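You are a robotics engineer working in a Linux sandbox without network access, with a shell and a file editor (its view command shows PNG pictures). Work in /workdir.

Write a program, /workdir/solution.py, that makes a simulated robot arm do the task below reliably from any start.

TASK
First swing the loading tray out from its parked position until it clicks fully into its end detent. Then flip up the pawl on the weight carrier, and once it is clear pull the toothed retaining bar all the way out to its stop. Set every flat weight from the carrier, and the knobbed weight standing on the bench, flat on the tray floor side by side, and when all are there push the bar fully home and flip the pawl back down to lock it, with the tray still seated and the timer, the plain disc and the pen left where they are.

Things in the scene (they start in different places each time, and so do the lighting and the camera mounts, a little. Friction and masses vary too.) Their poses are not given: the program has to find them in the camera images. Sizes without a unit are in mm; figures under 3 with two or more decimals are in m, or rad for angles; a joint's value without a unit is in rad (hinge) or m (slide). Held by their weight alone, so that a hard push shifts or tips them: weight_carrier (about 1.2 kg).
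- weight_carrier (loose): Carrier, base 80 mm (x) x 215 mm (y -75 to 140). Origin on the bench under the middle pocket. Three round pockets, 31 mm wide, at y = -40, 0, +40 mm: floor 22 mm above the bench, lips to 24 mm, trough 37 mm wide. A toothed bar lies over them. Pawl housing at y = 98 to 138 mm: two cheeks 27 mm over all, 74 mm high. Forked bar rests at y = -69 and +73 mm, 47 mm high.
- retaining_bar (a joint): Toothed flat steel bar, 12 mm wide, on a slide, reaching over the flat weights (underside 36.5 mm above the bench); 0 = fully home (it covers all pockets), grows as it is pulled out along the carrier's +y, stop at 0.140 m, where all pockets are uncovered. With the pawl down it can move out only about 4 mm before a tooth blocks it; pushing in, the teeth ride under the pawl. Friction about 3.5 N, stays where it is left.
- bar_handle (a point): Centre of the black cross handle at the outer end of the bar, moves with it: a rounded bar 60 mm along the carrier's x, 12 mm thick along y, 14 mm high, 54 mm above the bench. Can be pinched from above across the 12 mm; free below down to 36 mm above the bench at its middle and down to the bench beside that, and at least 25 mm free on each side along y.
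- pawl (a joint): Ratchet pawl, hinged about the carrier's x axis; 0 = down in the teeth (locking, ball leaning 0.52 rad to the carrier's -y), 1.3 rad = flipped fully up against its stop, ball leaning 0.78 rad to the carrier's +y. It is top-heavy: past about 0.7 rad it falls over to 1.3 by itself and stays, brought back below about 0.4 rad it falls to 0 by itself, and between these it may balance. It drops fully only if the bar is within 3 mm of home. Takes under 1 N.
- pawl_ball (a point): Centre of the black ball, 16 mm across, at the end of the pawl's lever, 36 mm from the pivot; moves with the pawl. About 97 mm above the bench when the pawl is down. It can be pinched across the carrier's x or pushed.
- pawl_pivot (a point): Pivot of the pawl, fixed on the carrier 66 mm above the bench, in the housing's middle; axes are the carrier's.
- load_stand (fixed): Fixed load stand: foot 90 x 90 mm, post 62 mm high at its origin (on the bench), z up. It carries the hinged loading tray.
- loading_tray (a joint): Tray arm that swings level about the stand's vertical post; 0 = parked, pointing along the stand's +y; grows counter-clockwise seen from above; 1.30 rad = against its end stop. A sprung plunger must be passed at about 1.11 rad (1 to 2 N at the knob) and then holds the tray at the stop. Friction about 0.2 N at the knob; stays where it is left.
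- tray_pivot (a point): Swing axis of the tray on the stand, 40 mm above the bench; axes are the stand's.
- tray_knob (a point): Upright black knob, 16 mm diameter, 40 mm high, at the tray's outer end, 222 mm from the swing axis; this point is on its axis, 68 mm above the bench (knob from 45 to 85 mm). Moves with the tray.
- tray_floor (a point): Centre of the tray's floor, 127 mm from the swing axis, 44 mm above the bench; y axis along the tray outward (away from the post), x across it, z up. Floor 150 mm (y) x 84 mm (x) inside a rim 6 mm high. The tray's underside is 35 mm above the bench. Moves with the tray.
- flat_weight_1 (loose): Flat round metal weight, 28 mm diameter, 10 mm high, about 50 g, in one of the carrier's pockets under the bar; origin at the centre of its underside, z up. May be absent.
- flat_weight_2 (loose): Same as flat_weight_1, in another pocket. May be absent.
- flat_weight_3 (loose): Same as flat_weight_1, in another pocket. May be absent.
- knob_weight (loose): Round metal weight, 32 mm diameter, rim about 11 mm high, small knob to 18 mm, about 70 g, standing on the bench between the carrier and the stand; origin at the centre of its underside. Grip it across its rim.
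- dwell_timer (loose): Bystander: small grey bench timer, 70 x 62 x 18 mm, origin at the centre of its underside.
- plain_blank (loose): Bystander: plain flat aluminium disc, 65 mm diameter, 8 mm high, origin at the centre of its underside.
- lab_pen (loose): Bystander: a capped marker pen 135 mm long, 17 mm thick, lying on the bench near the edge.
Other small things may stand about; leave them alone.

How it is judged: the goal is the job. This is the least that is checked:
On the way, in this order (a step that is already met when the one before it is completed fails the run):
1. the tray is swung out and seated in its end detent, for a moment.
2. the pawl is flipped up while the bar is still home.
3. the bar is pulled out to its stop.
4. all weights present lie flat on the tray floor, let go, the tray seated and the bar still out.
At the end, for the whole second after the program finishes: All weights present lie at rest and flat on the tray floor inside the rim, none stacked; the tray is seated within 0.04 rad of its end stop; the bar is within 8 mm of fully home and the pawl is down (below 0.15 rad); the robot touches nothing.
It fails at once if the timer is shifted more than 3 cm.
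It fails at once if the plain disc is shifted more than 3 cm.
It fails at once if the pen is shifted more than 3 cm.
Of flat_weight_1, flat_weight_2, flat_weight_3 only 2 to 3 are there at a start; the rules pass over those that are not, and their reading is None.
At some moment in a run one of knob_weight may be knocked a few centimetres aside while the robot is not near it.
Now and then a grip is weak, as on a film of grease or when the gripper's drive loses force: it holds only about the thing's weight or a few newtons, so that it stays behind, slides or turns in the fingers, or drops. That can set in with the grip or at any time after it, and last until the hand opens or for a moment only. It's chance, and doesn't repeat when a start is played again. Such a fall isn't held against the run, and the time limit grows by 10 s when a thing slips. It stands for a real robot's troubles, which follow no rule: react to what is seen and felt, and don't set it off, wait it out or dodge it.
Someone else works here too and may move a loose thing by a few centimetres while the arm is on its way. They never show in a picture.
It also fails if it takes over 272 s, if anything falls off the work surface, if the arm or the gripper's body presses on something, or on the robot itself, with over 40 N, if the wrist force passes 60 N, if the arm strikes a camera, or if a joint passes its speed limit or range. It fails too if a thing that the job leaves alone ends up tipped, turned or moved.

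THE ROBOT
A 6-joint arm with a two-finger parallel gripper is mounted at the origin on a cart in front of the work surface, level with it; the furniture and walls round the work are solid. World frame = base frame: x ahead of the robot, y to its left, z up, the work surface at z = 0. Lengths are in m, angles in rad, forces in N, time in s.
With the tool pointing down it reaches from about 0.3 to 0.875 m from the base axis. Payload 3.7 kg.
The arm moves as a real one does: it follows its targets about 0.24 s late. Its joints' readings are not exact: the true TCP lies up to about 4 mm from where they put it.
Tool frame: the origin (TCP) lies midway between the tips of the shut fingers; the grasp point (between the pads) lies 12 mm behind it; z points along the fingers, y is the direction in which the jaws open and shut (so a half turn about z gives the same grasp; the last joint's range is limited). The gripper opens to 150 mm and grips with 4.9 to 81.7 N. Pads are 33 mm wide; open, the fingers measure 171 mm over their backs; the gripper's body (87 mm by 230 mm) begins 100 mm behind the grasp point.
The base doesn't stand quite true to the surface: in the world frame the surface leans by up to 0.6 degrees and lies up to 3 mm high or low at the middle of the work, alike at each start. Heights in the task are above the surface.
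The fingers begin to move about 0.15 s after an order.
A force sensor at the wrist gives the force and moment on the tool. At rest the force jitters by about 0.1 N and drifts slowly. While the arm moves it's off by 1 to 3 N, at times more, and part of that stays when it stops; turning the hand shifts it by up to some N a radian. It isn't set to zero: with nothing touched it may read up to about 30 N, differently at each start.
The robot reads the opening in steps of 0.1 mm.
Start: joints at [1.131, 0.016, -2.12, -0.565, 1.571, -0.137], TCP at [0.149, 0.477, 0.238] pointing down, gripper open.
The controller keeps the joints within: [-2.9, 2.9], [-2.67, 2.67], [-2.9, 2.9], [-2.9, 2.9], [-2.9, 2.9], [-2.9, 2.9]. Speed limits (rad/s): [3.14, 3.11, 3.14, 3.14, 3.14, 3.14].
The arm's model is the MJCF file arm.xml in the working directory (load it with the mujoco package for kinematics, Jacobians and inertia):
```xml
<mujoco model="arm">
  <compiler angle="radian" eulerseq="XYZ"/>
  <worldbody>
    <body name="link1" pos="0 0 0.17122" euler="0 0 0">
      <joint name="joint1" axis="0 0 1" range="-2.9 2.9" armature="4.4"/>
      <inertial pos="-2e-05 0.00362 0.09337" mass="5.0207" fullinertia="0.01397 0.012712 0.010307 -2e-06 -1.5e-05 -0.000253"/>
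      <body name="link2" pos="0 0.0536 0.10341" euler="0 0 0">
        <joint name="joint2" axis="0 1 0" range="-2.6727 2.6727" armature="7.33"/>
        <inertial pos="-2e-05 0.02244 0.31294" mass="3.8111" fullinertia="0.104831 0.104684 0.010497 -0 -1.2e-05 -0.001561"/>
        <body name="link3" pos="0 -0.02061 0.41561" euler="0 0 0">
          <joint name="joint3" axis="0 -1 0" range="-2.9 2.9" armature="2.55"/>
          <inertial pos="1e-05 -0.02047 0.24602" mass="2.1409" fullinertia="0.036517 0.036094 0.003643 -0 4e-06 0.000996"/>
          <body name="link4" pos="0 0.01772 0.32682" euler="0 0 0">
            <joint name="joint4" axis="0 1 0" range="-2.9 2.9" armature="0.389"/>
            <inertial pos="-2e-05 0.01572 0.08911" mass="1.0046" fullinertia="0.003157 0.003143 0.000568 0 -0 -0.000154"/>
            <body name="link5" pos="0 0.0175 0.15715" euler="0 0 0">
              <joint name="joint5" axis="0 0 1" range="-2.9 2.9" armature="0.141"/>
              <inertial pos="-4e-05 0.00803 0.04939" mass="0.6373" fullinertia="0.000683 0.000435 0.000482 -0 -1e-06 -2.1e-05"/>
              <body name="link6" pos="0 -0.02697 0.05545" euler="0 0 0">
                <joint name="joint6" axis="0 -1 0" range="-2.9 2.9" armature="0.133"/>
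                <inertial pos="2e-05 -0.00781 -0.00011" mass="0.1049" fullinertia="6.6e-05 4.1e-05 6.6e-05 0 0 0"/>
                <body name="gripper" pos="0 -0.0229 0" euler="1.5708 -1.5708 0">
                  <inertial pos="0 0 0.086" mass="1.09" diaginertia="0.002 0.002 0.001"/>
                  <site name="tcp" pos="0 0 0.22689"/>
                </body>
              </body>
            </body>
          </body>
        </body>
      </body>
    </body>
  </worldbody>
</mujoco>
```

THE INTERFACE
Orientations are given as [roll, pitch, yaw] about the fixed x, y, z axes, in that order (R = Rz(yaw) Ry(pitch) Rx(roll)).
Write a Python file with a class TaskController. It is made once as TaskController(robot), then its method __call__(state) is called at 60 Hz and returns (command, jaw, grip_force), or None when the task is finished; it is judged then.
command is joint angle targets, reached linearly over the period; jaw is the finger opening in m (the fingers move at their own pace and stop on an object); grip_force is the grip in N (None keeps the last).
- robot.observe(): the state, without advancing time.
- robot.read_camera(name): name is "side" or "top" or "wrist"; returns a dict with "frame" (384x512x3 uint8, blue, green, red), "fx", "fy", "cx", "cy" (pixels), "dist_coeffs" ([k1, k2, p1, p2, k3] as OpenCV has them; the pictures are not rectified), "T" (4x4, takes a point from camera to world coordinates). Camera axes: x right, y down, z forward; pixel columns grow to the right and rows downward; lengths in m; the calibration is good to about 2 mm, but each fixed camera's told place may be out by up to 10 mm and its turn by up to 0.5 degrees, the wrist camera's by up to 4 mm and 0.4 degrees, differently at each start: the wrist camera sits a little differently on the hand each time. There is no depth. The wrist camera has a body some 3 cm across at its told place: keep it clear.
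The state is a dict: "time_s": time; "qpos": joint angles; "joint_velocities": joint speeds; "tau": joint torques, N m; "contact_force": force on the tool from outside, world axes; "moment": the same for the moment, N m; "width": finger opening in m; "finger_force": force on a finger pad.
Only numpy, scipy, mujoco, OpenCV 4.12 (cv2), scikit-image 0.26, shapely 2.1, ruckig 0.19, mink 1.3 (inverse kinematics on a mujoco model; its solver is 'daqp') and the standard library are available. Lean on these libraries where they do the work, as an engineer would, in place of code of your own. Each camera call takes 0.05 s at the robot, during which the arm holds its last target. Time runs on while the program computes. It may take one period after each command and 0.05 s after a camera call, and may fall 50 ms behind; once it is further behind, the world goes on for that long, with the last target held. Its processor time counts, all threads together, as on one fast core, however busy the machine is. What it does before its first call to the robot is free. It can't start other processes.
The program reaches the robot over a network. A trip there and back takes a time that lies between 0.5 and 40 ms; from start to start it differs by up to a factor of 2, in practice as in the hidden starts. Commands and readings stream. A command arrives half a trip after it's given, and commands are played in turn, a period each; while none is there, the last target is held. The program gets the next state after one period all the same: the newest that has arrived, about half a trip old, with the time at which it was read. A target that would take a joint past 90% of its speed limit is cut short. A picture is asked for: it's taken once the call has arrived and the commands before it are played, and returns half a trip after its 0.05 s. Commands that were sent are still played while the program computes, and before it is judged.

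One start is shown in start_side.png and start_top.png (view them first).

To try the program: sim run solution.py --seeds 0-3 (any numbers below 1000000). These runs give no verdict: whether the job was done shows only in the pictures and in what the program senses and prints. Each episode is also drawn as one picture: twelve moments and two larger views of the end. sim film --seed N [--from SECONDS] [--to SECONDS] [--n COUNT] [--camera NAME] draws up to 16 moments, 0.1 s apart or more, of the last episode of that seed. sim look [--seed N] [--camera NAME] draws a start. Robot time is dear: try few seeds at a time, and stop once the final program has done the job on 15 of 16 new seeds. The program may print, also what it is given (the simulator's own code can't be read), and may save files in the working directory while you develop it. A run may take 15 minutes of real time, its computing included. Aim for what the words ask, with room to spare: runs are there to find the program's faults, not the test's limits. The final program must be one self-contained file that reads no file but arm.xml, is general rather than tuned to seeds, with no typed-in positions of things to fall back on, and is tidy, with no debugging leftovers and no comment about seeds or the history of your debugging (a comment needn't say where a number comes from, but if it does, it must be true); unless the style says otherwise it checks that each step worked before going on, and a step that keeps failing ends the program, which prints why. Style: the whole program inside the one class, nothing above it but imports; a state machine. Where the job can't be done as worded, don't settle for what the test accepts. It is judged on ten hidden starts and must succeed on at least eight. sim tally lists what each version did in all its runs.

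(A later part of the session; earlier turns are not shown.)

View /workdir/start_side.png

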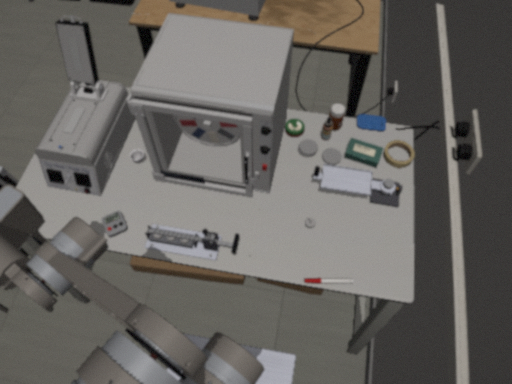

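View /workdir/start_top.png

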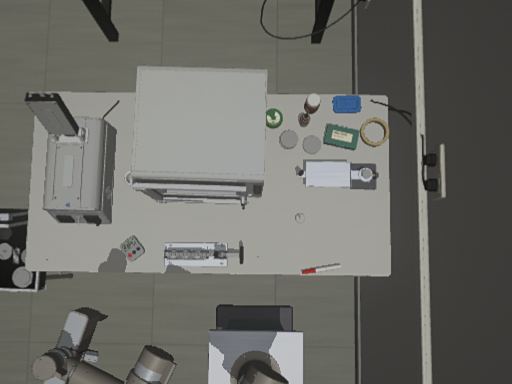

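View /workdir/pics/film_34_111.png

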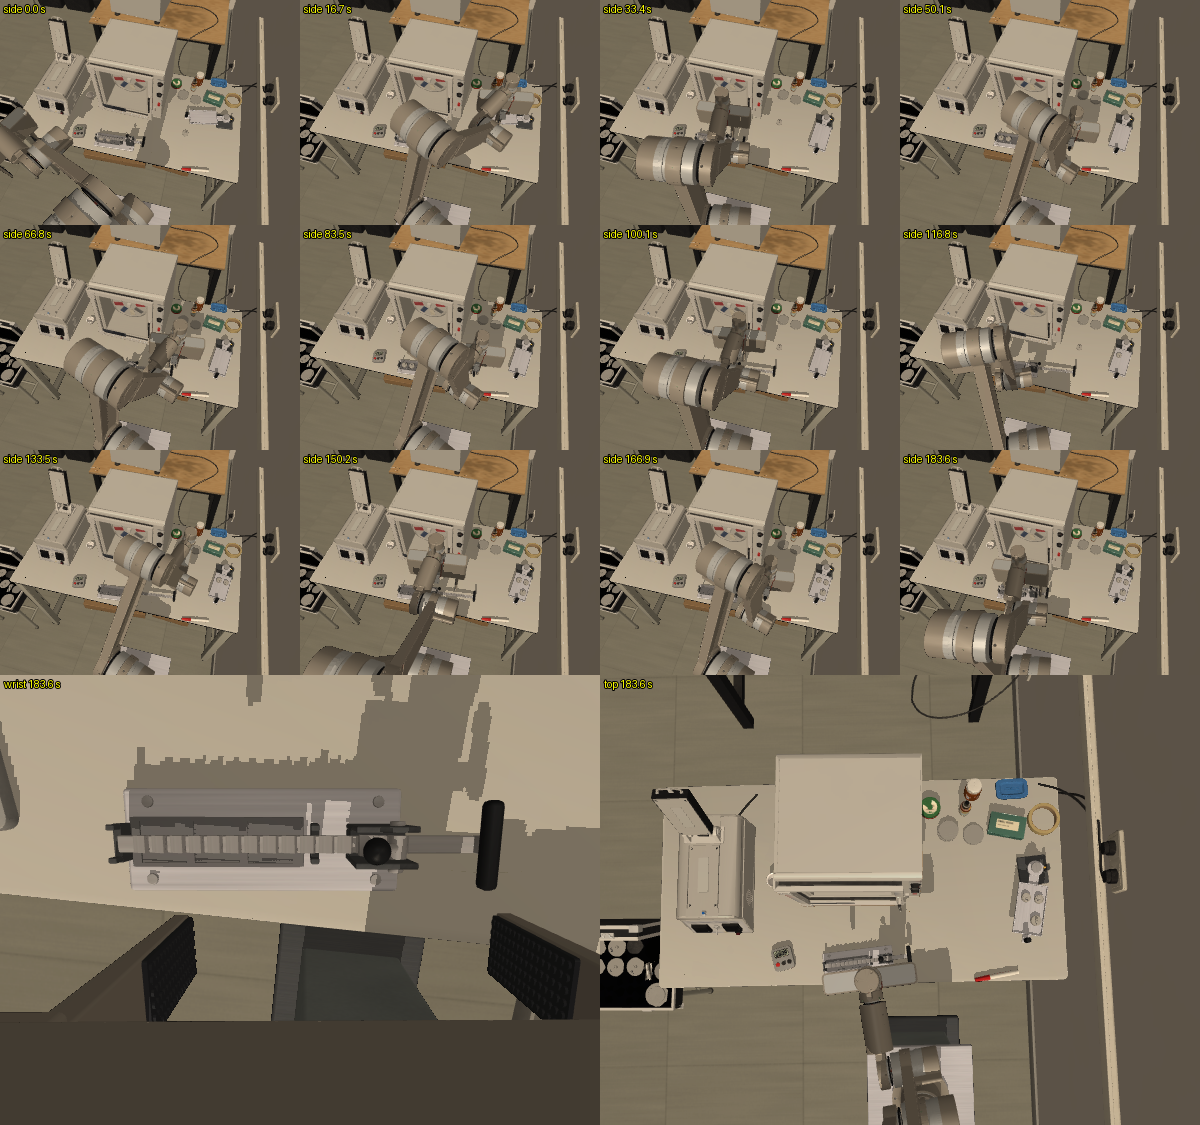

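```bash
cd /workdir && python -c "
import cv2,numpy as np
a=cv2.imread('pics/film_34_111.png')[850:950,990:1080]; b=cv2.imread('pics/film_34_108.png')[675+170:675+270,235:325]
cv2.imwrite('m.png',cv2.resize(np.hstack([a,b]),None,fx=6,fy=6,interpolation=cv2.INTER_CUBIC))"; cat dbg_tail.py; cat off.py; cat sv.py; rm -rf d_old; mv d d_old; mkdir d; sim run dbg.py --seeds 108,111 2>&1 | tail -20; ls d d_old
```

View /workdir/m.png

```text


import pickle, os, time, traceback
np.set_printoptions(precision=4, suppress=True, linewidth=200)
Base = TaskController
class TaskController(Base):
    def __init__(s, robot):
        super().__init__(robot); s.shots=[]; s.log=[]; s.txt=[]; s.name=None
    def P(s,*a): s.txt.append('%6.1f '%s.sensed['time_s']+' '.join(str(x) for x in a))
    def _enter(s, st):
        s.P('==>',st); super()._enter(st)
    def _rough_carrier(s,v):
        s.top=v; s.name='%05d'%(int(abs(v['T'][0,3])*1e7)%100000); print('log',s.name); r=super()._rough_carrier(v); s.P('rough',r); return r
    def _rough_tray(s,v):
        r=super()._rough_tray(v); s.P('rough',r); return r
    def _picture(s):
        v=super()._picture(); s.shots.append(dict({k:v[k] for k in ('frame','fx','fy','cx','cy','dist_coeffs','T','tool')},width=s.sensed['width'],t=s.sensed['time_s'],state=s.state,carrier=s.carrier.copy(),stand=s.stand.copy(),mount=s.mount.copy(),landmark=s.landmark)); s.P('shot',len(s.shots)-1); return v
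    def _fit(s,views,shape,*a,**k):
        r=super()._fit(views,shape,*a,**k)
        if shape.__name__ not in('<lambda>',) and (shape.__name__!='_body_shape' or r[2]<.6): s.P('  fit',shape.__name__,r[0],r[1] if len(a)>2 else '','%.2f'%r[2])
        return r
    def _find_weights(s,v,k,c,*r):
        f=super()._find_weights(v,k,c,*r)
        if f: s.P('  w',k,' '.join('%s %.2f'%(w['pose'][:3],w['score']) for w in f))
        return f
    def _feel(s,path,force):
        r=yield from super()._feel(path,force); s.P('  feel',r,'left %.1f mm'%(1000*np.linalg.norm((s.hand-path[-1])[:3])),s.hand,'F',(s.sensed['contact_force']-s.unloaded).round(1),'w %.1f'%(s.sensed['width']*1000)); return r
    def __call__(s, st):
        try: r=super().__call__(st)
        except Exception: print(traceback.format_exc()); r=None
        s.log.append((s.state,np.r_[st['time_s'],s.hand,st['contact_force']-s.unloaded,st['width'],st['finger_force'],s.jaw,st['qpos']]))
        if r is None:
            pickle.dump((s.shots,s.log,s.top),open('d/%s.pkl'%s.name,'wb')); open('d/%s.txt'%s.name,'w').write('\n'.join(s.txt)+'\n')
            print('carrier',s.carrier[[0,1,5,6,7]],'from',s.landmark,'stand',s.stand[[0,1,5,6]],{k:v for k,v in s.attempts.items() if v>1})
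        return r
import pickle,time,numpy as np,cv2
from solution import TaskController
np.set_printoptions(precision=4,suppress=True,linewidth=190)
t=TaskController(None)
def load(n): return pickle.load(open(f'd/{n}.pkl','rb'))
def use(v):
    t.mount=v['mount'].copy();t.carrier=v['carrier'].copy();t.stand=v['stand'].copy();t.landmark=v['landmark'];return t._prepare(dict(v),v['tool'],v['width'])
def draw(v,items=(),k=2):
    im=cv2.resize(v['frame'][:310],None,fx=k,fy=k,interpolation=cv2.INTER_CUBIC)
    for shp,p in items:
        px=t._edge_pixels(v,shp,p)[0];f=t._match(v,shp,p,None,1.25)[2]
        for a,b in zip(px,f): cv2.circle(im,tuple(((a+.5)*k-.5).round().astype(int).tolist()),1,(0,255,0) if b else (0,0,255),-1)
    if 't' in v: cv2.putText(im,'%.1f %s'%(v['t'],v['state']),(4,14),0,.5,(0,255,255))
    return im
def mont(ims,n,fn='m.png'):
    ims=list(ims)+[ims[0]*0]*(-len(ims)%n);cv2.imwrite(fn,np.vstack([np.hstack(ims[i:i+n]) for i in range(0,len(ims),n)]))
import sys
from off import *
sh,log,top=load(sys.argv[1]);I=list(map(int,sys.argv[2:]))
k=2 if len(I)<=6 else 1
mont([draw(sh[i],k=k) for i in I],4//k)
seed 108: ran (179.18 s, 13.3 s of it while the program computed)
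  peaks (forces smoothed over 0.04 s; joint_speed as a share of its limit): {'wrist_N': 21.04, 'joint_speed': 0.66}; upsets: ['knob_weight was moved 27 mm at 9.6 s', 'knob_weight knocked at 34.4 s']
  printed:
    log 43902
    The weight did not come with the hand.
    Finished: 3 weights on the tray, bar home, pawl down.
    carrier [ 0.4394  0.249  -3.1129 -0.0004  0.0016] from [0.4362 0.2538] stand [ 0.6543 -0.3697  0.0877  1.296 ] {'the pockets are not empty': 3, 'not all weights are on the tray': 6, 'the bar is not home': 2}
seed 111: ran (152.38 s, 10.41 s of it while the program computed)
  peaks (forces smoothed over 0.04 s; joint_speed as a share of its limit): {'wrist_N': 21.04, 'joint_speed': 0.65}; upsets: ['knob_weight knocked at 25.5 s']
  printed:
    log 07330
    Finished: 3 weights on the tray, bar home, pawl down.
    carrier [ 0.4085  0.2323 -3.043  -0.0019 -0.0107] from [0.4103 0.2315] stand [ 0.6786 -0.3683  0.1074  1.2976] {'the pockets are not empty': 2, 'not all weights are on the tray': 3, 'the bar is not home': 2}
seed 108 drawn, picture: /workdir/pics/film_36_108.png
seed 111 drawn, picture: /workdir/pics/film_36_111.png
2 run
d:
07330.pkl
07330.txt
43902.pkl
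43902.txt

d_old:
00447.pkl
00447.txt
01775.pkl
01775.txt
11676.pkl
11676.txt
12491.pkl
12491.txt
15540.pkl
15540.txt
42379.pkl
42379.txt
492.730.pkl
492.730.txt
59275.pkl
59275.txt
60719.pkl
60719.txt
88102.pkl
88102.txt
a.pkl
e7.pkl
e8.pkl
p0_0.pkl
p1_1.pkl
```

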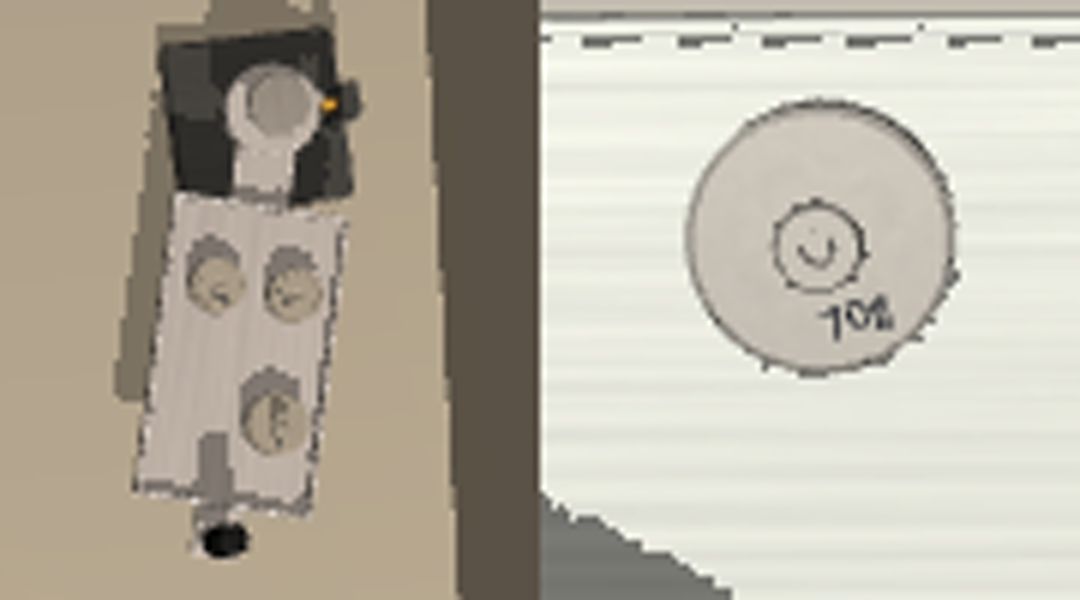

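```bash
cd /workdir && sed -n '/==> choose/,$p' d/43902.txt | cut -c1-220; cat > k.py <<'E'
from off import *
import glob
for f in sorted(glob.glob('d*/?????.pkl')):
    sh,log,top=pickle.load(open(f,'rb'))
    for i,v in enumerate(sh):
        if v['state']=='inspect tray' and 'landmark' in v:
            w=use(v); fl=t._floor_pose()
            ws=t._distinct([x for k in t.RADIUS for x in t._find_weights(w,k,fl[:3],0.09,t.FAINT)])
            print(f,i,[(x['kind'],round(float(x['score']),2),round(float(t._knob_score(w,x['pose'])),2)) for x in ws])
E
python k.py
```

```text
  54.5 ==> choose
  54.8 ==> view pockets
  56.7 shot 9
  56.7   fit _carrier_shape [ 0.4381  0.251  -0.0023  0.0101 -0.0034 -3.1001  0.1404  1.2919]  0.95
  56.7   w flat [0.4399 0.2109 0.0197] 0.98 [0.4375 0.2517 0.0197] 0.85
  56.7 ==> approach
  58.9 shot 10
  58.9   w flat [0.4393 0.2121 0.0197] 0.87
  61.5   feel True left 7.6 mm [ 0.4393  0.2121  0.0314 -1.5293] F [-1.3 -0.6  4.9] w 0.5
  61.8 ==> grip
  64.2   feel False left 0.0 mm [ 0.4393  0.2121  0.0244 -1.5293] F [-0. -0. -0.] w 42.0
  65.2 ==> choose
  65.3 ==> view pockets
  67.3 shot 11
  67.3   fit _carrier_shape [ 0.4381  0.2511 -0.0002  0.0101 -0.0034 -3.1004  0.1404  1.2919]  0.93
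  67.3   w flat [0.4392 0.2113 0.0217] 0.98 [0.4374 0.2517 0.0217] 0.82
  67.3 ==> approach
  69.4 shot 12
  69.4   w flat [0.4385 0.2117 0.0217] 0.85
  69.4 ==> grip
  71.8   feel False left 0.0 mm [ 0.4385  0.2117  0.0247 -1.5296] F [ 0.  -0.2 -0. ] w 42.0
  72.8 ==> carry
  77.7 ==> place
  81.2   feel True left 8.1 mm [ 0.566  -0.3339  0.0505  1.3809] F [-0.3  0.9  1.8] w 26.7
  81.7 ==> inspect tray
  83.5 shot 13
  83.5   fit _tray_shape [ 0.6544 -0.37    0.0054 -0.0022  0.001   0.0877  1.2936]  0.91
  83.5   w flat [ 0.5659 -0.3343  0.0494] 0.79
  83.5   w knobbed [ 0.5644 -0.3322  0.0494] 0.45
  83.5 ==> choose
  85.0 ==> view pockets
  88.3 shot 14
  88.3   fit _carrier_shape [ 0.4381  0.251  -0.      0.0101 -0.0034 -3.1003  0.1404  1.2919]  0.93
  88.3   w flat [0.4375 0.2515 0.022 ] 0.84
  88.3 ==> approach
  90.3 shot 15
  90.3   w flat [0.4381 0.2518 0.022 ] 0.86
  90.3 ==> grip
  92.6   feel False left 0.0 mm [ 0.4381  0.2518  0.025  -1.5295] F [-0.1  0.1  0.1] w 42.0
  93.7 ==> carry
  98.7 ==> place
 102.1   feel True left 8.8 mm [ 0.5586 -0.371   0.0513  1.3813] F [-0.4  0.7  2.3] w 26.7
 102.6 ==> inspect tray
 104.4 shot 16
 104.4   fit _tray_shape [ 0.6543 -0.3698  0.0054 -0.0022  0.001   0.0877  1.2952]  0.89
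 104.4   w flat [ 0.5662 -0.334   0.0494] 0.77 [ 0.559  -0.3716  0.0494] 0.69
 104.4   w knobbed [ 0.5578 -0.369   0.0494] 0.68 [ 0.5643 -0.3322  0.0494] 0.47
 104.4 ==> choose
 105.9 ==> search
 108.7 shot 17
 108.7   fit _upright_shape [0.4318 0.0826 0.0001 0.     0.     1.3818]  0.58
 108.7   fit _upright_shape [0.4291 0.3104 0.0001 0.     0.     0.039 ]  0.62
 108.7   fit _upright_shape [ 0.4664  0.4207  0.0001  0.      0.     -1.3851]  0.71
 108.7   fit _upright_shape [ 0.5849  0.0755  0.0001  0.      0.     -1.5473]  0.33
 108.7   fit _upright_shape [ 0.5884  0.3028  0.0001  0.      0.     -1.462 ]  0.82
 108.7   fit _upright_shape [ 0.5877  0.3193  0.0001  0.      0.     -1.3924]  0.42
 111.0 shot 18
 111.0   fit _upright_shape [ 0.3855  0.3185 -0.0011  0.      0.     -1.4787]  0.52
 111.0   fit _upright_shape [ 0.4567  0.4197 -0.0011  0.      0.     -1.5561]  0.71
 111.0   fit _upright_shape [ 0.4621  0.4642 -0.0011  0.      0.     -1.4444]  0.19
 111.0   fit _upright_shape [ 0.5885  0.3238 -0.0011  0.      0.     -1.6013]  0.62
 111.0   fit _upright_shape [ 0.4899  0.4498 -0.0011  0.      0.      0.1679]  0.17
 111.0   fit _upright_shape [ 0.5418  0.5698 -0.0011  0.      0.     -1.5391]  0.81
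 113.7 shot 19
 113.7   fit _upright_shape [ 0.4429  0.0303  0.0013  0.      0.     -1.5284]  0.62
 113.7   fit _upright_shape [0.4273 0.1548 0.0013 0.     0.     0.0379]  0.56
 113.7   fit _upright_shape [ 0.437   0.1731  0.0013  0.      0.     -1.4024]  0.56
 113.7   fit _upright_shape [ 0.5855 -0.      0.0013  0.      0.     -1.2347]  0.60
 113.7   fit _upright_shape [0.588  0.0618 0.0013 0.     0.     1.4898]  0.64
 113.7   fit _upright_shape [ 0.5871  0.2837  0.0013  0.      0.     -1.5312]  0.47
 116.0 shot 20
 116.0   w flat [ 0.5358 -0.2043  0.0024] 0.62
 116.0 ==> approach
 118.7 shot 21
 118.7 ==> choose
 118.7 ==> search
 120.8 shot 22
 120.8   w flat [ 0.5349 -0.2057  0.0035] 0.75
 120.8 ==> approach
 123.3 shot 23
 123.3 ==> choose
 123.3 ==> search
 125.5 shot 24
 125.5   w flat [ 0.5346 -0.2058  0.0035] 0.74
 125.5 ==> approach
 128.4 shot 25
 128.4   w flat [ 0.5359 -0.2038  0.0035] 0.68
 128.4 ==> grip
 131.7   feel True left 3.6 mm [ 0.536  -0.2038  0.0022  1.3   ] F [-4.8  2.9  9.3] w 42.0
 133.5 ==> carry
 135.5 ==> place
 139.0   feel True left 7.7 mm [ 0.5008 -0.3212  0.0483  1.3829] F [-0.5  0.6  1.7] w 29.6
 139.5 ==> inspect tray
 141.3 shot 26
 141.3   fit _tray_shape [ 0.6543 -0.3697  0.0054 -0.0022  0.001   0.0877  1.296 ]  0.92
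 141.3   w flat [ 0.5002 -0.3225  0.0494] 0.88 [ 0.5661 -0.3341  0.0494] 0.75 [ 0.5591 -0.3716  0.0494] 0.73
 141.3   w knobbed [ 0.5004 -0.322   0.0494] 0.81 [ 0.5568 -0.3709  0.0494] 0.54 [ 0.5644 -0.3322  0.0494] 0.45
 141.3 ==> choose
 142.8 ==> push bar
 145.3 shot 27
 145.3   fit _carrier_shape [ 0.437   0.2501 -0.0007  0.0101 -0.0034 -3.1     0.1399  1.2898]  0.95
 153.7 ==> push bar
 156.0 shot 28
 156.0   fit _carrier_shape [ 0.4377  0.2487 -0.0011  0.0101 -0.0034 -3.105   0.124   1.296 ]  0.95
 168.0 ==> push bar
 170.0 shot 29
 170.0   fit _carrier_shape [ 0.4394  0.249  -0.0008  0.0101 -0.0034 -3.113  -0.0003  1.3302]  0.95
 170.0 ==> lower pawl
 170.6 shot 30
 170.6   fit _carrier_shape [ 0.4394  0.2489 -0.0007  0.0101 -0.0034 -3.1126 -0.0004  1.3251]  0.96
 176.6 ==> lower pawl
 177.6 shot 31
 177.6   fit _carrier_shape [ 0.4394  0.249  -0.0006  0.0101 -0.0034 -3.1129 -0.0004  0.0016]  0.94
 177.6 ==> park
 177.9 ==> done
d/07330.pkl 11 [('flat', 0.89, 0.12)]
d/07330.pkl 14 [('flat', 0.89, 0.16), ('flat', 0.81, 0.18)]
d/07330.pkl 17 [('knobbed', 0.84, 0.41), ('flat', 0.86, 0.13), ('flat', 0.81, 0.2)]
d/43902.pkl 13 [('flat', 0.78, 0.15)]
d/43902.pkl 16 [('flat', 0.77, 0.14), ('knobbed', 0.67, 0.13)]
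d/43902.pkl 26 [('flat', 0.88, 0.71), ('flat', 0.75, 0.13), ('flat', 0.72, 0.23)]
d_old/00447.pkl 11 []
d_old/00447.pkl 14 [('flat', 0.75, 0.34)]
d_old/00447.pkl 17 [('flat', 0.74, 0.29)]
d_old/00447.pkl 20 [('flat', 0.83, 0.27), ('flat', 0.77, 0.36)]
d_old/00447.pkl 23 [('flat', 0.83, 0.37), ('flat', 0.82, 0.21), ('flat', 0.75, 0.32)]
d_old/00447.pkl 26 [('knobbed', 0.91, 0.69), ('flat', 0.83, 0.44), ('flat', 0.83, 0.16), ('flat', 0.79, 0.34)]
d_old/01775.pkl 11 []
d_old/01775.pkl 14 []
d_old/01775.pkl 18 []
d_old/01775.pkl 21 [('knobbed', 0.8, 0.01)]
d_old/01775.pkl 28 [('knobbed', 0.8, 0.01), ('flat', 0.82, 0.33)]
d_old/01775.pkl 36 [('knobbed', 0.8, 0.01), ('flat', 0.83, 0.38)]
d_old/11676.pkl 12 [('flat', 0.85, 0.29)]
d_old/11676.pkl 15 [('flat', 0.88, 0.27), ('flat', 0.83, 0.21)]
d_old/11676.pkl 18 [('flat', 0.87, 0.16), ('flat', 0.86, 0.24), ('flat', 0.78, 0.22)]
d_old/11676.pkl 21 [('knobbed', 0.93, 0.82), ('flat', 0.89, 0.29), ('flat', 0.87, 0.27), ('flat', 0.77, 0.16)]
d_old/12491.pkl 11 [('flat', 0.79, 0.26)]
d_old/12491.pkl 14 [('flat', 0.77, 0.15), ('flat', 0.75, 0.33)]
d_old/12491.pkl 17 [('knobbed', 0.8, 0.79), ('flat', 0.77, 0.37), ('flat', 0.72, 0.2)]
d_old/15540.pkl 11 []
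d_old/15540.pkl 14 [('flat', 0.82, 0.39)]
d_old/15540.pkl 17 [('flat', 0.8, 0.28)]
d_old/15540.pkl 23 [('flat', 0.82, 0.38), ('flat', 0.78, 0.49)]
d_old/15540.pkl 26 [('flat', 0.83, 0.32), ('knobbed', 0.73, 0.5), ('flat', 0.77, 0.42)]
d_old/15540.pkl 34 [('flat', 0.84, 0.34), ('knobbed', 0.77, 0.58), ('flat', 0.78, 0.47)]
d_old/42379.pkl 13 [('flat', 0.83, 0.33)]
d_old/42379.pkl 16 [('flat', 0.83, 0.32), ('flat', 0.83, 0.29)]
d_old/42379.pkl 19 [('flat', 0.87, 0.39), ('flat', 0.8, 0.3), ('flat', 0.79, 0.24)]
d_old/42379.pkl 22 [('knobbed', 0.85, 0.62), ('flat', 0.84, 0.39), ('flat', 0.82, 0.27), ('flat', 0.73, 0.19)]
d_old/59275.pkl 13 [('flat', 0.71, 0.21)]
d_old/59275.pkl 16 [('flat', 0.76, 0.19), ('flat', 0.69, 0.3)]
d_old/59275.pkl 19 [('knobbed', 0.81, 0.63), ('flat', 0.78, 0.14), ('flat', 0.75, 0.2)]
d_old/60719.pkl 11 [('flat', 0.84, 0.38)]
d_old/60719.pkl 14 [('flat', 0.83, 0.2), ('flat', 0.81, 0.31)]
d_old/60719.pkl 17 [('flat', 0.86, 0.28), ('flat', 0.84, 0.3), ('flat', 0.83, 0.36)]
d_old/60719.pkl 20 [('knobbed', 0.9, 0.57), ('flat', 0.88, 0.22), ('flat', 0.85, 0.25), ('flat', 0.83, 0.36), ('knobbed', 0.48, 0.22)]
d_old/88102.pkl 11 []
d_old/88102.pkl 14 [('flat', 0.45, 0.16)]
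d_old/88102.pkl 17 [('flat', 0.85, 0.31), ('flat', 0.43, 0.45)]
d_old/88102.pkl 20 [('flat', 0.87, 0.31), ('flat', 0.85, 0.29), ('flat', 0.47, 0.36)]
d_old/88102.pkl 23 [('flat', 0.88, 0.35), ('flat', 0.83, 0.25), ('flat', 0.74, 0.4)]
d_old/88102.pkl 26 [('knobbed', 0.88, 0.66), ('flat', 0.89, 0.31), ('flat', 0.87, 0.31), ('flat', 0.75, 0.35)]
```

```bash
cd /workdir && python -c "
import cv2,numpy as np
A=cv2.imread('pics/film_34_111.png');B=cv2.imread('pics/film_36_111.png')
r=lambda a,k:cv2.resize(a,None,fx=k,fy=k,interpolation=cv2.INTER_CUBIC)
top=np.hstack([r(A[880:1020,740:940],3),r(B[880:1020,740:940],3)])
t=[r(A[y+60:y+180,x+60:x+210],2) for y,x in ((0,0),(0,600),(0,900),(225,0),(225,300),(225,600),(225,900),(450,0))]
cv2.imwrite('m.png',np.vstack([top,np.hstack([A[675:1000,:600],B[675:1000,:600]]),np.hstack(t[:4]),np.hstack(t[4:])]))"; sed -n '/==> pull bar/,/==> choose/p' d/07330.txt | cut -c1-200; grep -h -A1 '==> place' d*/*.txt | grep -o 'w [0-9.]*$' | sort | uniq -c; python lg.py 07330 38 56 0.4
```

View /workdir/m.png

```text
  39.4 ==> pull bar
  39.8 shot 7
  39.8   fit _carrier_shape [ 0.4098  0.2311 -0.0009  0.0071 -0.0079 -3.051  -0.0017  1.2761]  0.84
  53.0 ==> pull bar
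  55.3 shot 8
  55.3   fit _carrier_shape [ 0.4078  0.2303 -0.0009  0.0071 -0.0079 -3.0436  0.1373  1.2668]  0.84
  55.3   w flat [0.4077 0.2296 0.0211] 0.96 [0.4039 0.2688 0.0211] 0.95
  55.3 ==> choose
      3 w 26.3
      2 w 26.5
     11 w 26.7
      5 w 26.8
      5 w 26.9
      1 w 28.8
      3 w 29.6
      1 w 29.7
      1 w 30.0
      2 w 30.6
      2 w 30.8
Traceback (most recent call last):
  File "/workdir/lg.py", line 4, in <module>
    for s,r in [x for x in log if a<x[1][0]<b][::int(n)]:
               ~~~~~~~~~~~~~~~~~~~~~~~~~~~~~~~^^^^^^^^^^
ValueError: slice step cannot be zero
```

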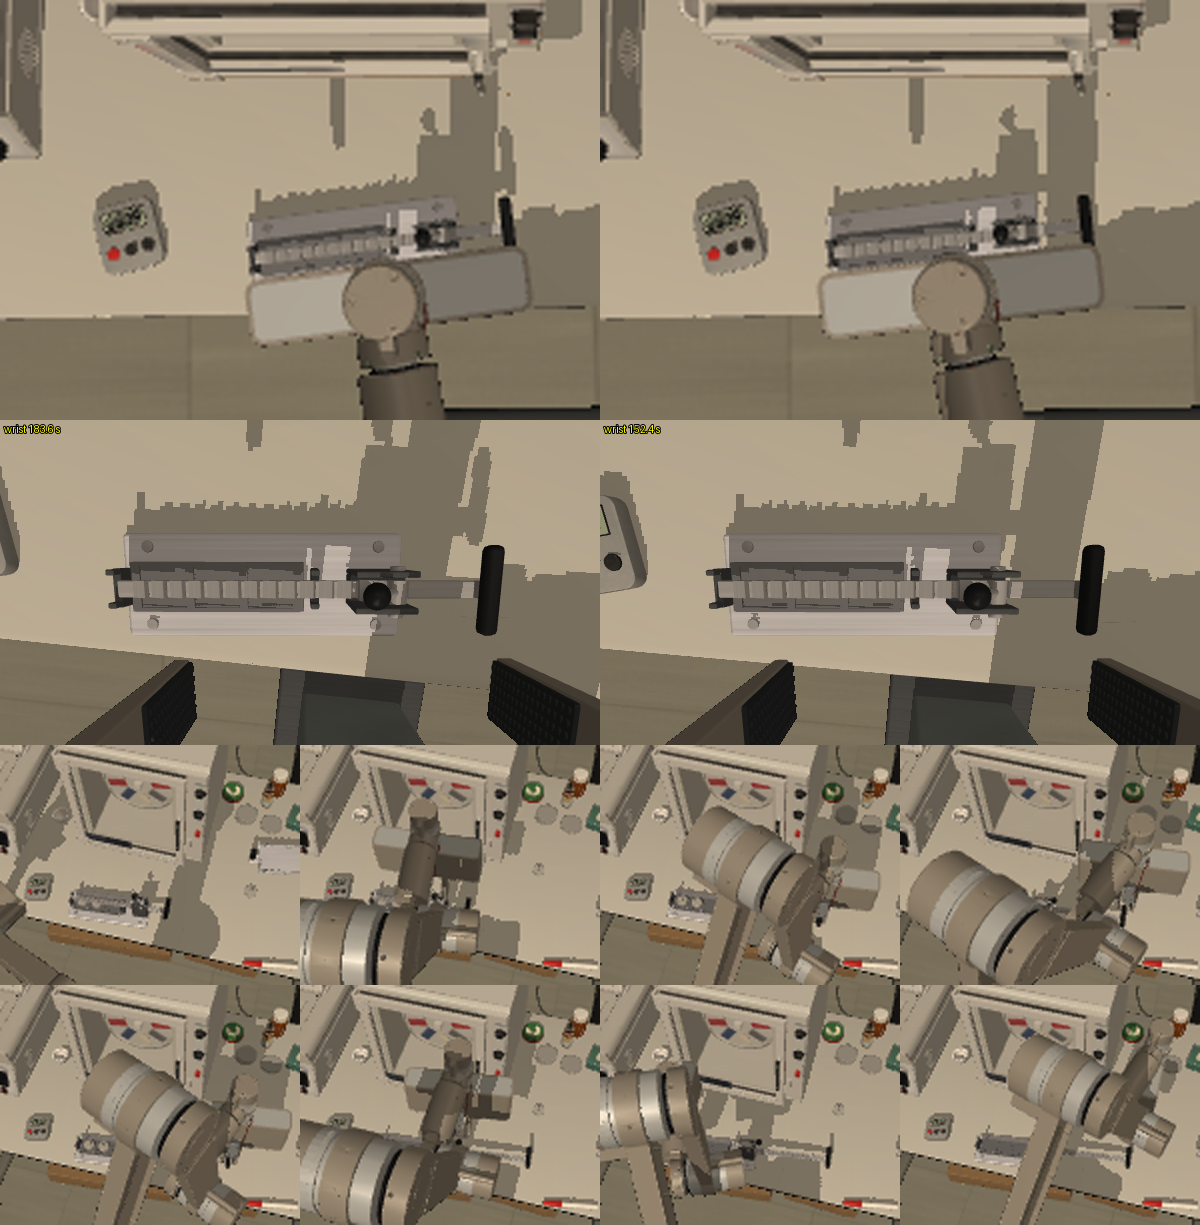

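```bash
cd /workdir && for f in d/*.txt d_old/?????.txt; do echo "== $f"; python - $f <<'E'
import sys,re
st=''
o=[]
for l in open(sys.argv[1]):
    if '==>' in l: st=l.split('==> ')[1].strip()
    if 'fit _carrier_shape' in l:
        b=re.findall(r'\[(.*?)\]',l); v=list(map(float,b[0].split())); o.append('%s:%.1f/%.2f(z%.1f)'%(st[:5],v[6]*1e3,v[7],v[2]*1e3)+('*' if len(b)>1 else ''))
print(' '.join(o))
E
done; python lg.py 07330 42 53 15; cat src/3_motion.py
```

```text
== d/07330.txt
calib:0.0/0.00(z-2.0) calib:0.0/-0.05(z-1.6) calib:-1.4/-0.02(z1.3) calib:-1.4/-0.01(z1.2)* calib:-1.5/-0.01(z1.2)* raise:-2.9/-0.04(z-1.0) raise:-3.0/1.21(z-1.1) pull :-1.7/1.28(z-0.9) pull :137.3/1.27(z-0.9) view :137.3/1.27(z-0.8) view :137.3/1.27(z-0.6) push :137.1/1.27(z-0.5) push :119.3/1.27(z-0.6) push :-4.7/1.14(z-0.5) lower:-1.9/1.26(z-0.5) lower:-1.9/-0.01(z-0.5)
== d/43902.txt
calib:0.0/-0.00(z-5.9) calib:0.0/-0.03(z-6.1) calib:0.0/-0.01(z-5.7) calib:-0.0/0.00(z-5.9)* calib:-0.1/0.01(z-5.9)* raise:-0.7/-0.00(z-1.8) raise:-0.6/1.32(z-2.0) pull :-0.5/1.32(z-2.3) pull :140.4/1.29(z-2.9) view :140.4/1.29(z-2.3) view :140.4/1.29(z-0.2) view :140.4/1.29(z-0.0) push :139.9/1.29(z-0.7) push :124.0/1.30(z-1.1) push :-0.3/1.33(z-0.8) lower:-0.4/1.33(z-0.7) lower:-0.4/0.00(z-0.6)
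== d_old/00447.txt
calib:0.0/0.01(z-6.0) calib:0.0/-0.02(z-6.2) calib:0.5/-0.01(z-6.0) calib:0.4/0.01(z-6.1)* calib:0.4/0.01(z-6.2)* raise:-0.1/-0.00(z-1.5) raise:0.0/1.34(z-1.6) pull :0.0/1.34(z-1.6) pull :141.1/1.29(z-2.1) view :141.1/1.29(z-2.0) view :141.1/1.29(z-0.5) view :141.1/1.29(z-0.4) view :141.1/1.29(z-0.3) push :141.0/1.29(z-0.9) push :0.1/1.34(z-0.5) lower:0.1/1.34(z-0.3) lower:0.1/-0.00(z-0.4)
== d_old/01775.txt
calib:0.0/0.01(z-2.7) calib:0.0/-0.03(z-3.2) calib:0.6/-0.00(z-3.0) calib:0.3/0.01(z-2.9)* calib:0.2/0.01(z-2.9)* raise:-0.2/-0.00(z-1.6) raise:-0.1/1.34(z-1.8) pull :-0.1/1.34(z-1.8) pull :140.7/1.29(z-2.3) view :140.7/1.29(z-1.8) view :140.7/1.29(z-0.1) view :140.7/1.29(z0.1)
== d_old/11676.txt
calib:0.0/0.01(z-5.6) calib:0.0/-0.02(z-5.3) calib:1.2/-0.01(z-4.5) calib:1.3/0.00(z-5.2)* calib:1.3/0.01(z-5.3)* raise:0.8/-0.01(z-5.3) raise:0.8/1.34(z-5.2) pull :0.8/1.33(z-5.2) pull :131.9/1.29(z-5.5) pull :139.3/1.29(z-5.8) view :139.3/1.33(z-5.8) view :139.3/1.33(z-0.2) view :139.3/1.33(z-0.2) push :139.2/1.29(z-0.5) push :0.9/1.34(z-0.2) lower:0.9/1.34(z-0.1) lower:0.7/-0.01(z0.1)
== d_old/12491.txt
calib:0.0/0.02(z-4.6) calib:0.0/-0.01(z-4.8) calib:1.7/0.00(z-4.6) calib:1.6/0.01(z-4.6)* calib:1.5/0.02(z-4.7)* raise:0.9/0.00(z-4.8) raise:0.9/1.34(z-4.9) pull :0.9/1.34(z-4.9) pull :142.0/1.30(z-5.4) view :142.0/1.35(z-5.3) view :142.0/1.35(z-0.6) push :142.0/1.30(z-1.1) push :1.1/1.36(z-0.8) lower:1.0/1.35(z-0.6) lower:1.0/0.00(z-0.6)
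== d_old/15540.txt
calib:0.0/-0.00(z-3.5) calib:0.0/-0.01(z-3.8) calib:0.6/-0.01(z-3.8) calib:0.5/0.01(z-3.7)* calib:0.4/0.01(z-3.8)* raise:-0.3/-0.01(z-1.2) raise:-0.1/1.33(z-1.4) pull :-0.1/1.33(z-1.5) pull :140.9/1.28(z-2.0) view :140.9/1.28(z-1.5) view :140.9/1.28(z-0.4) view :140.9/1.28(z-0.3) view :140.9/1.28(z-0.2)
== d_old/42379.txt
calib:0.0/-0.00(z-6.8) calib:0.0/-0.01(z-7.1) calib:0.3/-0.00(z-7.1) calib:0.2/0.00(z-7.0)* calib:0.1/0.01(z-7.0)* raise:-0.4/-0.01(z-1.1) raise:-0.3/1.32(z-1.3) pull :-0.2/1.33(z-1.4) pull :140.8/1.28(z-1.9) view :140.8/1.28(z-1.4) view :140.8/1.28(z-0.4) view :140.8/1.28(z-0.3) push :140.5/1.28(z-0.9) push :-0.2/1.32(z-0.5) lower:-0.2/1.32(z-0.5) lower:-0.2/-0.01(z-0.5)
== d_old/59275.txt
calib:0.0/0.01(z-3.2) calib:0.0/-0.01(z-3.0) calib:0.5/0.00(z-2.8) calib:0.6/0.01(z-2.9)* calib:0.6/0.01(z-2.9)* raise:-0.0/-0.01(z-0.8) raise:0.1/1.34(z-0.9) pull :0.1/1.34(z-1.0) pull :141.6/1.29(z-1.6) view :141.6/1.29(z-1.3) view :141.6/1.29(z-0.2) push :141.5/1.28(z-0.7) push :0.4/1.35(z-0.5) lower:0.2/1.34(z-0.3) lower:0.2/-0.01(z-0.2)
== d_old/60719.txt
calib:0.0/-0.00(z-0.7) calib:0.0/-0.02(z-0.8) calib:0.9/-0.00(z-0.8) calib:0.9/0.00(z-0.8)* calib:0.8/0.01(z-0.9)* raise:0.3/-0.01(z-1.0) raise:0.4/1.32(z-1.3) pull :0.5/1.33(z-1.3) pull :141.2/1.28(z-1.8) view :141.2/1.33(z-1.4) view :141.2/1.33(z-0.1) view :141.2/1.33(z0.0) push :140.9/1.28(z-0.6) push :0.6/1.33(z-0.5) lower:0.6/1.33(z-0.7) lower:0.6/-0.01(z-0.6)
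== d_old/88102.txt
calib:0.0/-0.01(z-2.4) calib:0.0/-0.03(z-3.2) calib:0.0/-0.02(z-2.8) calib:-0.1/0.00(z-2.9)* calib:-0.1/0.01(z-2.9)* raise:-0.6/-0.01(z-1.8) raise:-0.6/1.31(z-1.8) pull :-0.6/1.31(z-1.7) pull :139.9/1.28(z-2.1) view :139.9/1.28(z-1.8) view :139.9/1.28(z-0.5) view :139.9/1.28(z-0.3) push :139.6/1.28(z-0.8) push :125.3/1.28(z-1.2) push :-0.5/1.32(z-1.0) lower:-0.5/1.32(z-0.9) lower:-0.5/-0.01(z-0.8)
42.02 pull bar cmd 422.2 43.2 46.5 0.09 act 422.0 43.3 53.9 F -0.3 -0.3 -1.0 w 26.0 ff 0.0
42.27 pull bar cmd 422.2 43.2 46.5 0.09 act 422.4 43.2 48.0 F -0.4 0.0 -0.2 w 26.0 ff 0.0
42.52 pull bar cmd 422.2 43.2 46.5 0.09 act 422.5 43.2 47.1 F 0.1 0.1 -0.1 w 26.0 ff 0.0
42.77 pull bar cmd 422.2 43.2 46.5 0.09 act 422.4 42.9 46.7 F 1.1 -0.4 -0.0 w 11.7 ff 70.0
43.02 pull bar cmd 422.2 43.2 45.9 0.09 act 422.5 42.9 46.7 F -0.5 -0.9 2.9 w 11.7 ff 70.0
43.27 pull bar cmd 422.2 43.2 45.4 0.09 act 422.8 42.9 46.5 F -3.0 -1.2 10.9 w 11.7 ff 70.0
43.52 pull bar cmd 422.2 43.2 45.2 0.09 act 423.0 42.9 46.4 F -5.6 -1.5 16.0 w 11.7 ff 70.0
43.77 pull bar cmd 422.2 43.2 45.3 0.09 act 423.1 42.9 46.3 F -6.2 -1.7 17.4 w 11.7 ff 70.0
44.02 pull bar cmd 422.2 43.2 45.4 0.09 act 423.1 42.9 46.3 F -6.1 -1.7 17.4 w 11.7 ff 70.0
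44.27 pull bar cmd 422.9 35.1 45.5 0.09 act 423.1 42.7 46.3 F -5.0 3.7 13.6 w 11.7 ff 70.0
44.52 pull bar cmd 423.7 26.3 45.4 0.09 act 423.7 36.1 46.2 F -4.8 3.7 13.1 w 11.7 ff 70.0
44.77 pull bar cmd 424.5 17.6 45.3 0.09 act 424.3 27.7 46.3 F -3.5 3.7 11.7 w 11.7 ff 70.0
45.02 pull bar cmd 425.3 8.9 45.2 0.09 act 425.0 19.2 46.1 F -2.6 4.1 11.5 w 11.7 ff 70.0
45.27 pull bar cmd 426.1 0.2 45.1 0.09 act 425.7 10.5 46.0 F -2.2 3.7 10.3 w 11.7 ff 70.0
45.52 pull bar cmd 426.9 -8.5 45.0 0.09 act 426.5 1.8 45.8 F -2.8 3.4 10.6 w 11.7 ff 70.0
45.77 pull bar cmd 427.7 -17.2 44.9 0.09 act 427.2 -6.9 45.6 F -2.4 3.8 10.0 w 11.7 ff 70.0
46.02 pull bar cmd 428.5 -25.7 44.8 0.09 act 427.9 -15.5 45.5 F -2.3 3.6 10.0 w 11.7 ff 70.0
46.27 pull bar cmd 429.2 -33.4 44.7 0.09 act 428.6 -23.9 45.3 F -2.7 3.5 9.3 w 11.7 ff 70.0
46.52 pull bar cmd 429.8 -40.4 44.6 0.09 act 429.3 -31.6 45.1 F -2.6 3.5 9.3 w 11.7 ff 70.0
46.77 pull bar cmd 430.4 -46.8 44.5 0.09 act 429.8 -38.6 45.0 F -2.6 3.8 9.1 w 11.7 ff 70.0
47.02 pull bar cmd 430.9 -52.6 44.4 0.09 act 430.4 -45.0 44.8 F -2.8 3.7 8.6 w 11.7 ff 70.0
47.27 pull bar cmd 431.4 -58.0 44.3 0.09 act 430.9 -50.8 44.7 F -2.5 3.4 8.2 w 11.7 ff 70.1
47.52 pull bar cmd 431.8 -62.8 44.2 0.09 act 431.3 -56.2 44.6 F -2.8 3.3 8.7 w 11.7 ff 70.1
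47.77 pull bar cmd 432.2 -67.3 44.1 0.09 act 431.8 -61.0 44.4 F -2.6 3.5 7.9 w 11.7 ff 70.1
48.02 pull bar cmd 432.6 -71.3 44.0 0.09 act 432.1 -65.5 44.3 F -2.6 3.3 8.0 w 11.7 ff 70.1
48.27 pull bar cmd 432.9 -75.0 43.9 0.09 act 432.5 -69.5 44.2 F -2.8 3.3 8.1 w 11.7 ff 70.1
48.52 pull bar cmd 433.2 -78.4 43.9 0.09 act 432.8 -73.2 44.1 F -2.4 3.6 7.8 w 11.7 ff 70.1
48.77 pull bar cmd 433.5 -81.6 43.8 0.09 act 433.1 -76.6 44.0 F -2.6 3.3 7.5 w 11.7 ff 70.1
49.02 pull bar cmd 433.8 -84.8 43.7 0.09 act 433.4 -79.8 43.9 F -2.4 3.4 7.8 w 11.7 ff 70.1
49.27 pull bar cmd 434.1 -88.1 43.6 0.09 act 433.7 -83.1 43.8 F -2.3 3.2 7.5 w 11.7 ff 70.1
49.52 pull bar cmd 434.4 -91.3 43.6 0.09 act 434.0 -86.3 43.7 F -2.6 3.4 7.6 w 11.7 ff 70.2
49.77 pull bar cmd 434.7 -94.1 43.5 0.09 act 434.2 -89.5 43.6 F -2.5 3.5 7.3 w 11.7 ff 70.2
50.02 pull bar cmd 434.7 -94.1 43.5 0.09 act 434.5 -91.8 43.5 F -2.7 3.3 7.5 w 11.7 ff 70.2
50.27 pull bar cmd 434.8 -95.4 43.5 0.09 act 434.5 -92.4 43.5 F -2.6 3.3 7.6 w 11.7 ff 70.2
50.52 pull bar cmd 434.9 -97.1 43.5 0.09 act 434.6 -93.7 43.5 F -2.5 3.2 7.3 w 11.7 ff 70.2
50.77 pull bar cmd 435.1 -98.8 43.5 0.09 act 434.8 -95.3 43.5 F -2.8 3.3 7.3 w 11.7 ff 70.2
51.02 pull bar cmd 435.3 -100.5 43.5 0.09 act 434.9 -97.0 43.5 F -2.5 3.4 7.2 w 11.7 ff 70.2
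51.27 pull bar cmd 435.0 -97.6 43.8 0.09 act 435.0 -97.9 43.4 F -1.9 4.3 6.6 w 11.7 ff 70.1
51.52 pull bar cmd 435.0 -97.6 44.8 0.09 act 435.1 -97.8 43.6 F -1.6 0.3 7.9 w 11.7 ff 70.2
51.77 pull bar cmd 435.0 -97.6 45.8 0.09 act 435.0 -97.6 44.5 F -1.0 0.2 7.0 w 11.7 ff 70.1
52.02 pull bar cmd 435.0 -97.6 46.8 0.09 act 434.8 -97.4 45.3 F 0.1 0.9 5.5 w 11.7 ff 70.0
52.27 pull bar cmd 435.0 -97.6 47.4 0.09 act 434.6 -97.2 46.1 F 0.3 2.4 3.3 w 11.9 ff 15.0
52.52 pull bar cmd 435.0 -97.6 47.6 0.09 act 434.4 -97.7 46.8 F 0.1 -0.2 -0.1 w 21.8 ff 0.0
52.77 pull bar cmd 435.0 -97.6 58.7 0.09 act 434.5 -97.5 48.6 F -0.1 -0.1 -0.7 w 22.0 ff 0.0
    # ------------------------------------------------------------------ motion

    def _tool(self, joints):
        self.measured.update(np.array(joints))
        return self.measured.get_transform_frame_to_world("tcp", "site").as_matrix()

    def _actual(self):
        tool = self._tool(self.sensed["qpos"])
        return np.r_[tool[:3, 3], np.arctan2(tool[1, 0], tool[0, 0])]

    def _holding(self):
        return self.jaw == 0 and self.sensed["width"] > 0.005

    def _command(self, hand):
        self.hand = np.array(hand, float)
        self.reach_task.set_target(mink.SE3.from_rotation_and_translation(
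            mink.SO3.from_rpy_radians(np.pi, 0, self.hand[3]), self.hand[:3]))
        for _ in range(2):
            step = mink.solve_ik(self.commanded, [self.reach_task], 1.0, "daqp", damping=1e-6, limits=self.limits)
            self.commanded.integrate_inplace(step, 1.0)

    def _ramp(self, start, end, speed, acceleration):
        """A smooth run of values from rest to rest, one per period."""
        request, trajectory = ruckig.InputParameter(1), ruckig.Trajectory(1)
        request.current_position, request.target_position = [start], [end]
        request.max_velocity, request.max_acceleration, request.max_jerk = [speed], [acceleration], [10 * acceleration]
        ruckig.Ruckig(1).calculate(request, trajectory)
        times = np.arange(0, trajectory.duration + 1e-9, self.PERIOD) + self.PERIOD
        return np.array([trajectory.at_time(time)[0][0] for time in times])

    def _creep(self, start, end, speed):
        return np.linspace(start, end, 2 + int(np.linalg.norm((end - start)[:3]) / speed / self.PERIOD))

    def _follow(self, path, force_limit=18.0):
        """Plays a list of hand poses. On an unexpected force the hand recoils along its way."""
        at_start = np.array(self.sensed["contact_force"])
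        for hand in path:
            if min(np.linalg.norm(self.sensed["contact_force"] - zero) for zero in (at_start, self.unloaded)) > force_limit:
                actual, self.jaw = self._actual(), min(self.jaw, self.sensed["width"])
                self._command(actual + np.clip(0.5 * (actual - self.hand), -0.01, 0.01))
                yield from self._settle()
                raise self.Blocked
            self._command(hand)
            yield

    def _feel(self, path, force):
        """Plays a slow path until something resists with `force`; stops there and tells whether it did."""
        readings = []
        for _ in range(5):
            readings.append(self.sensed["contact_force"])
            yield
        at_rest = np.mean(readings, 0)
        way = (path[-1] - path[0])[:3]
        way /= np.linalg.norm(way)
        for hand in [*path, *[path[-1]] * 20]:
            if (at_rest - self.sensed["contact_force"]) @ way > force:
                self._command(self._actual() - np.r_[0.0001 * way, 0])
                yield
                return True
            self._command(hand)
            yield
        return False

    def _move(self, *goals, pace=FAST):
        """Moves along straight legs; each starts while the one before is slowing down."""
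        path, start, overlap = np.array([self.hand]), self.hand, 0
        for goal in np.array(goals, float):
            leg = goal - start
            length = max(np.linalg.norm(leg[:3]), abs(leg[3]) * pace[0] / 1.6, 1e-6)
            progress = self._ramp(0, length, *pace) / length
            easing = min(len(progress) // 2, int(pace[0] / pace[1] / self.PERIOD))
            path = np.vstack([path, np.tile(start, (len(progress) - min(overlap, easing), 1))])
            path[-len(progress):] += progress[:, None] * leg
            start, overlap = goal, easing
        yield from self._follow(path[1:])

    def _rise(self):
        goal = self._above(self.hand)
        if self.hand[2] < goal[2] - 0.005:
            yield from self._move(goal, pace=self.CARRY)

    def _descend(self, goal):
        yield from self._settle(0.004)
        yield from self._move(goal, pace=(0.14, 0.45))
        yield from self._settle()

    def _travel(self, goal, pace=FAST, via=()):
        """Moves at a safe height. Tall equipment stands behind the carrier, so a hand that has to
        turn or reach out passes the carrier's handle end along a lane, its body lengthwise."""
        goal = np.array(goal, float)
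        yield from self._rise()
        lane = self.landmark[0] + 0.02
        gates = [np.r_[lane, self.landmark[1] + y, goal[2], yaw] for y, yaw in ((-0.17, 0.1), (-0.3, 0.2))]
        gates = [gate for gate in gates if (gate[1] - self.hand[1]) * (goal[1] - gate[1]) > 0]
        if all(end[0] < lane + 0.02 and abs(end[3]) < 0.4 for end in (self.hand, goal)):
            gates = []
        yield from self._move(*via, *sorted(gates, key=lambda gate: abs(gate[1] - self.hand[1])), goal, pace=pace)

    def _settle(self, tolerance=0.001):
        """Waits until the arm has caught up with its target."""
        for _ in range(90):
            yield
            if np.linalg.norm((self._actual() - self.hand) * [1, 1, 1, 0.1]) < tolerance:
                break

    def _look(self):
        yield from self._settle(0.0007)
        yield from self._set_jaw(self.jaw)
        self.unloaded = np.array(self.sensed["contact_force"])
        return self._picture()

    def _set_jaw(self, gap, wait=True):
        """Orders a finger opening and waits until the fingers are there or have stopped on something."""
        self.jaw, widths = gap, []
        while wait and abs(self.sensed["width"] - gap) > 0.001 and len(widths) < 150:
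            widths.append(self.sensed["width"])
            if len(widths) > 24 and np.ptp(widths[-8:]) < 0.0002:
                break
            yield
```

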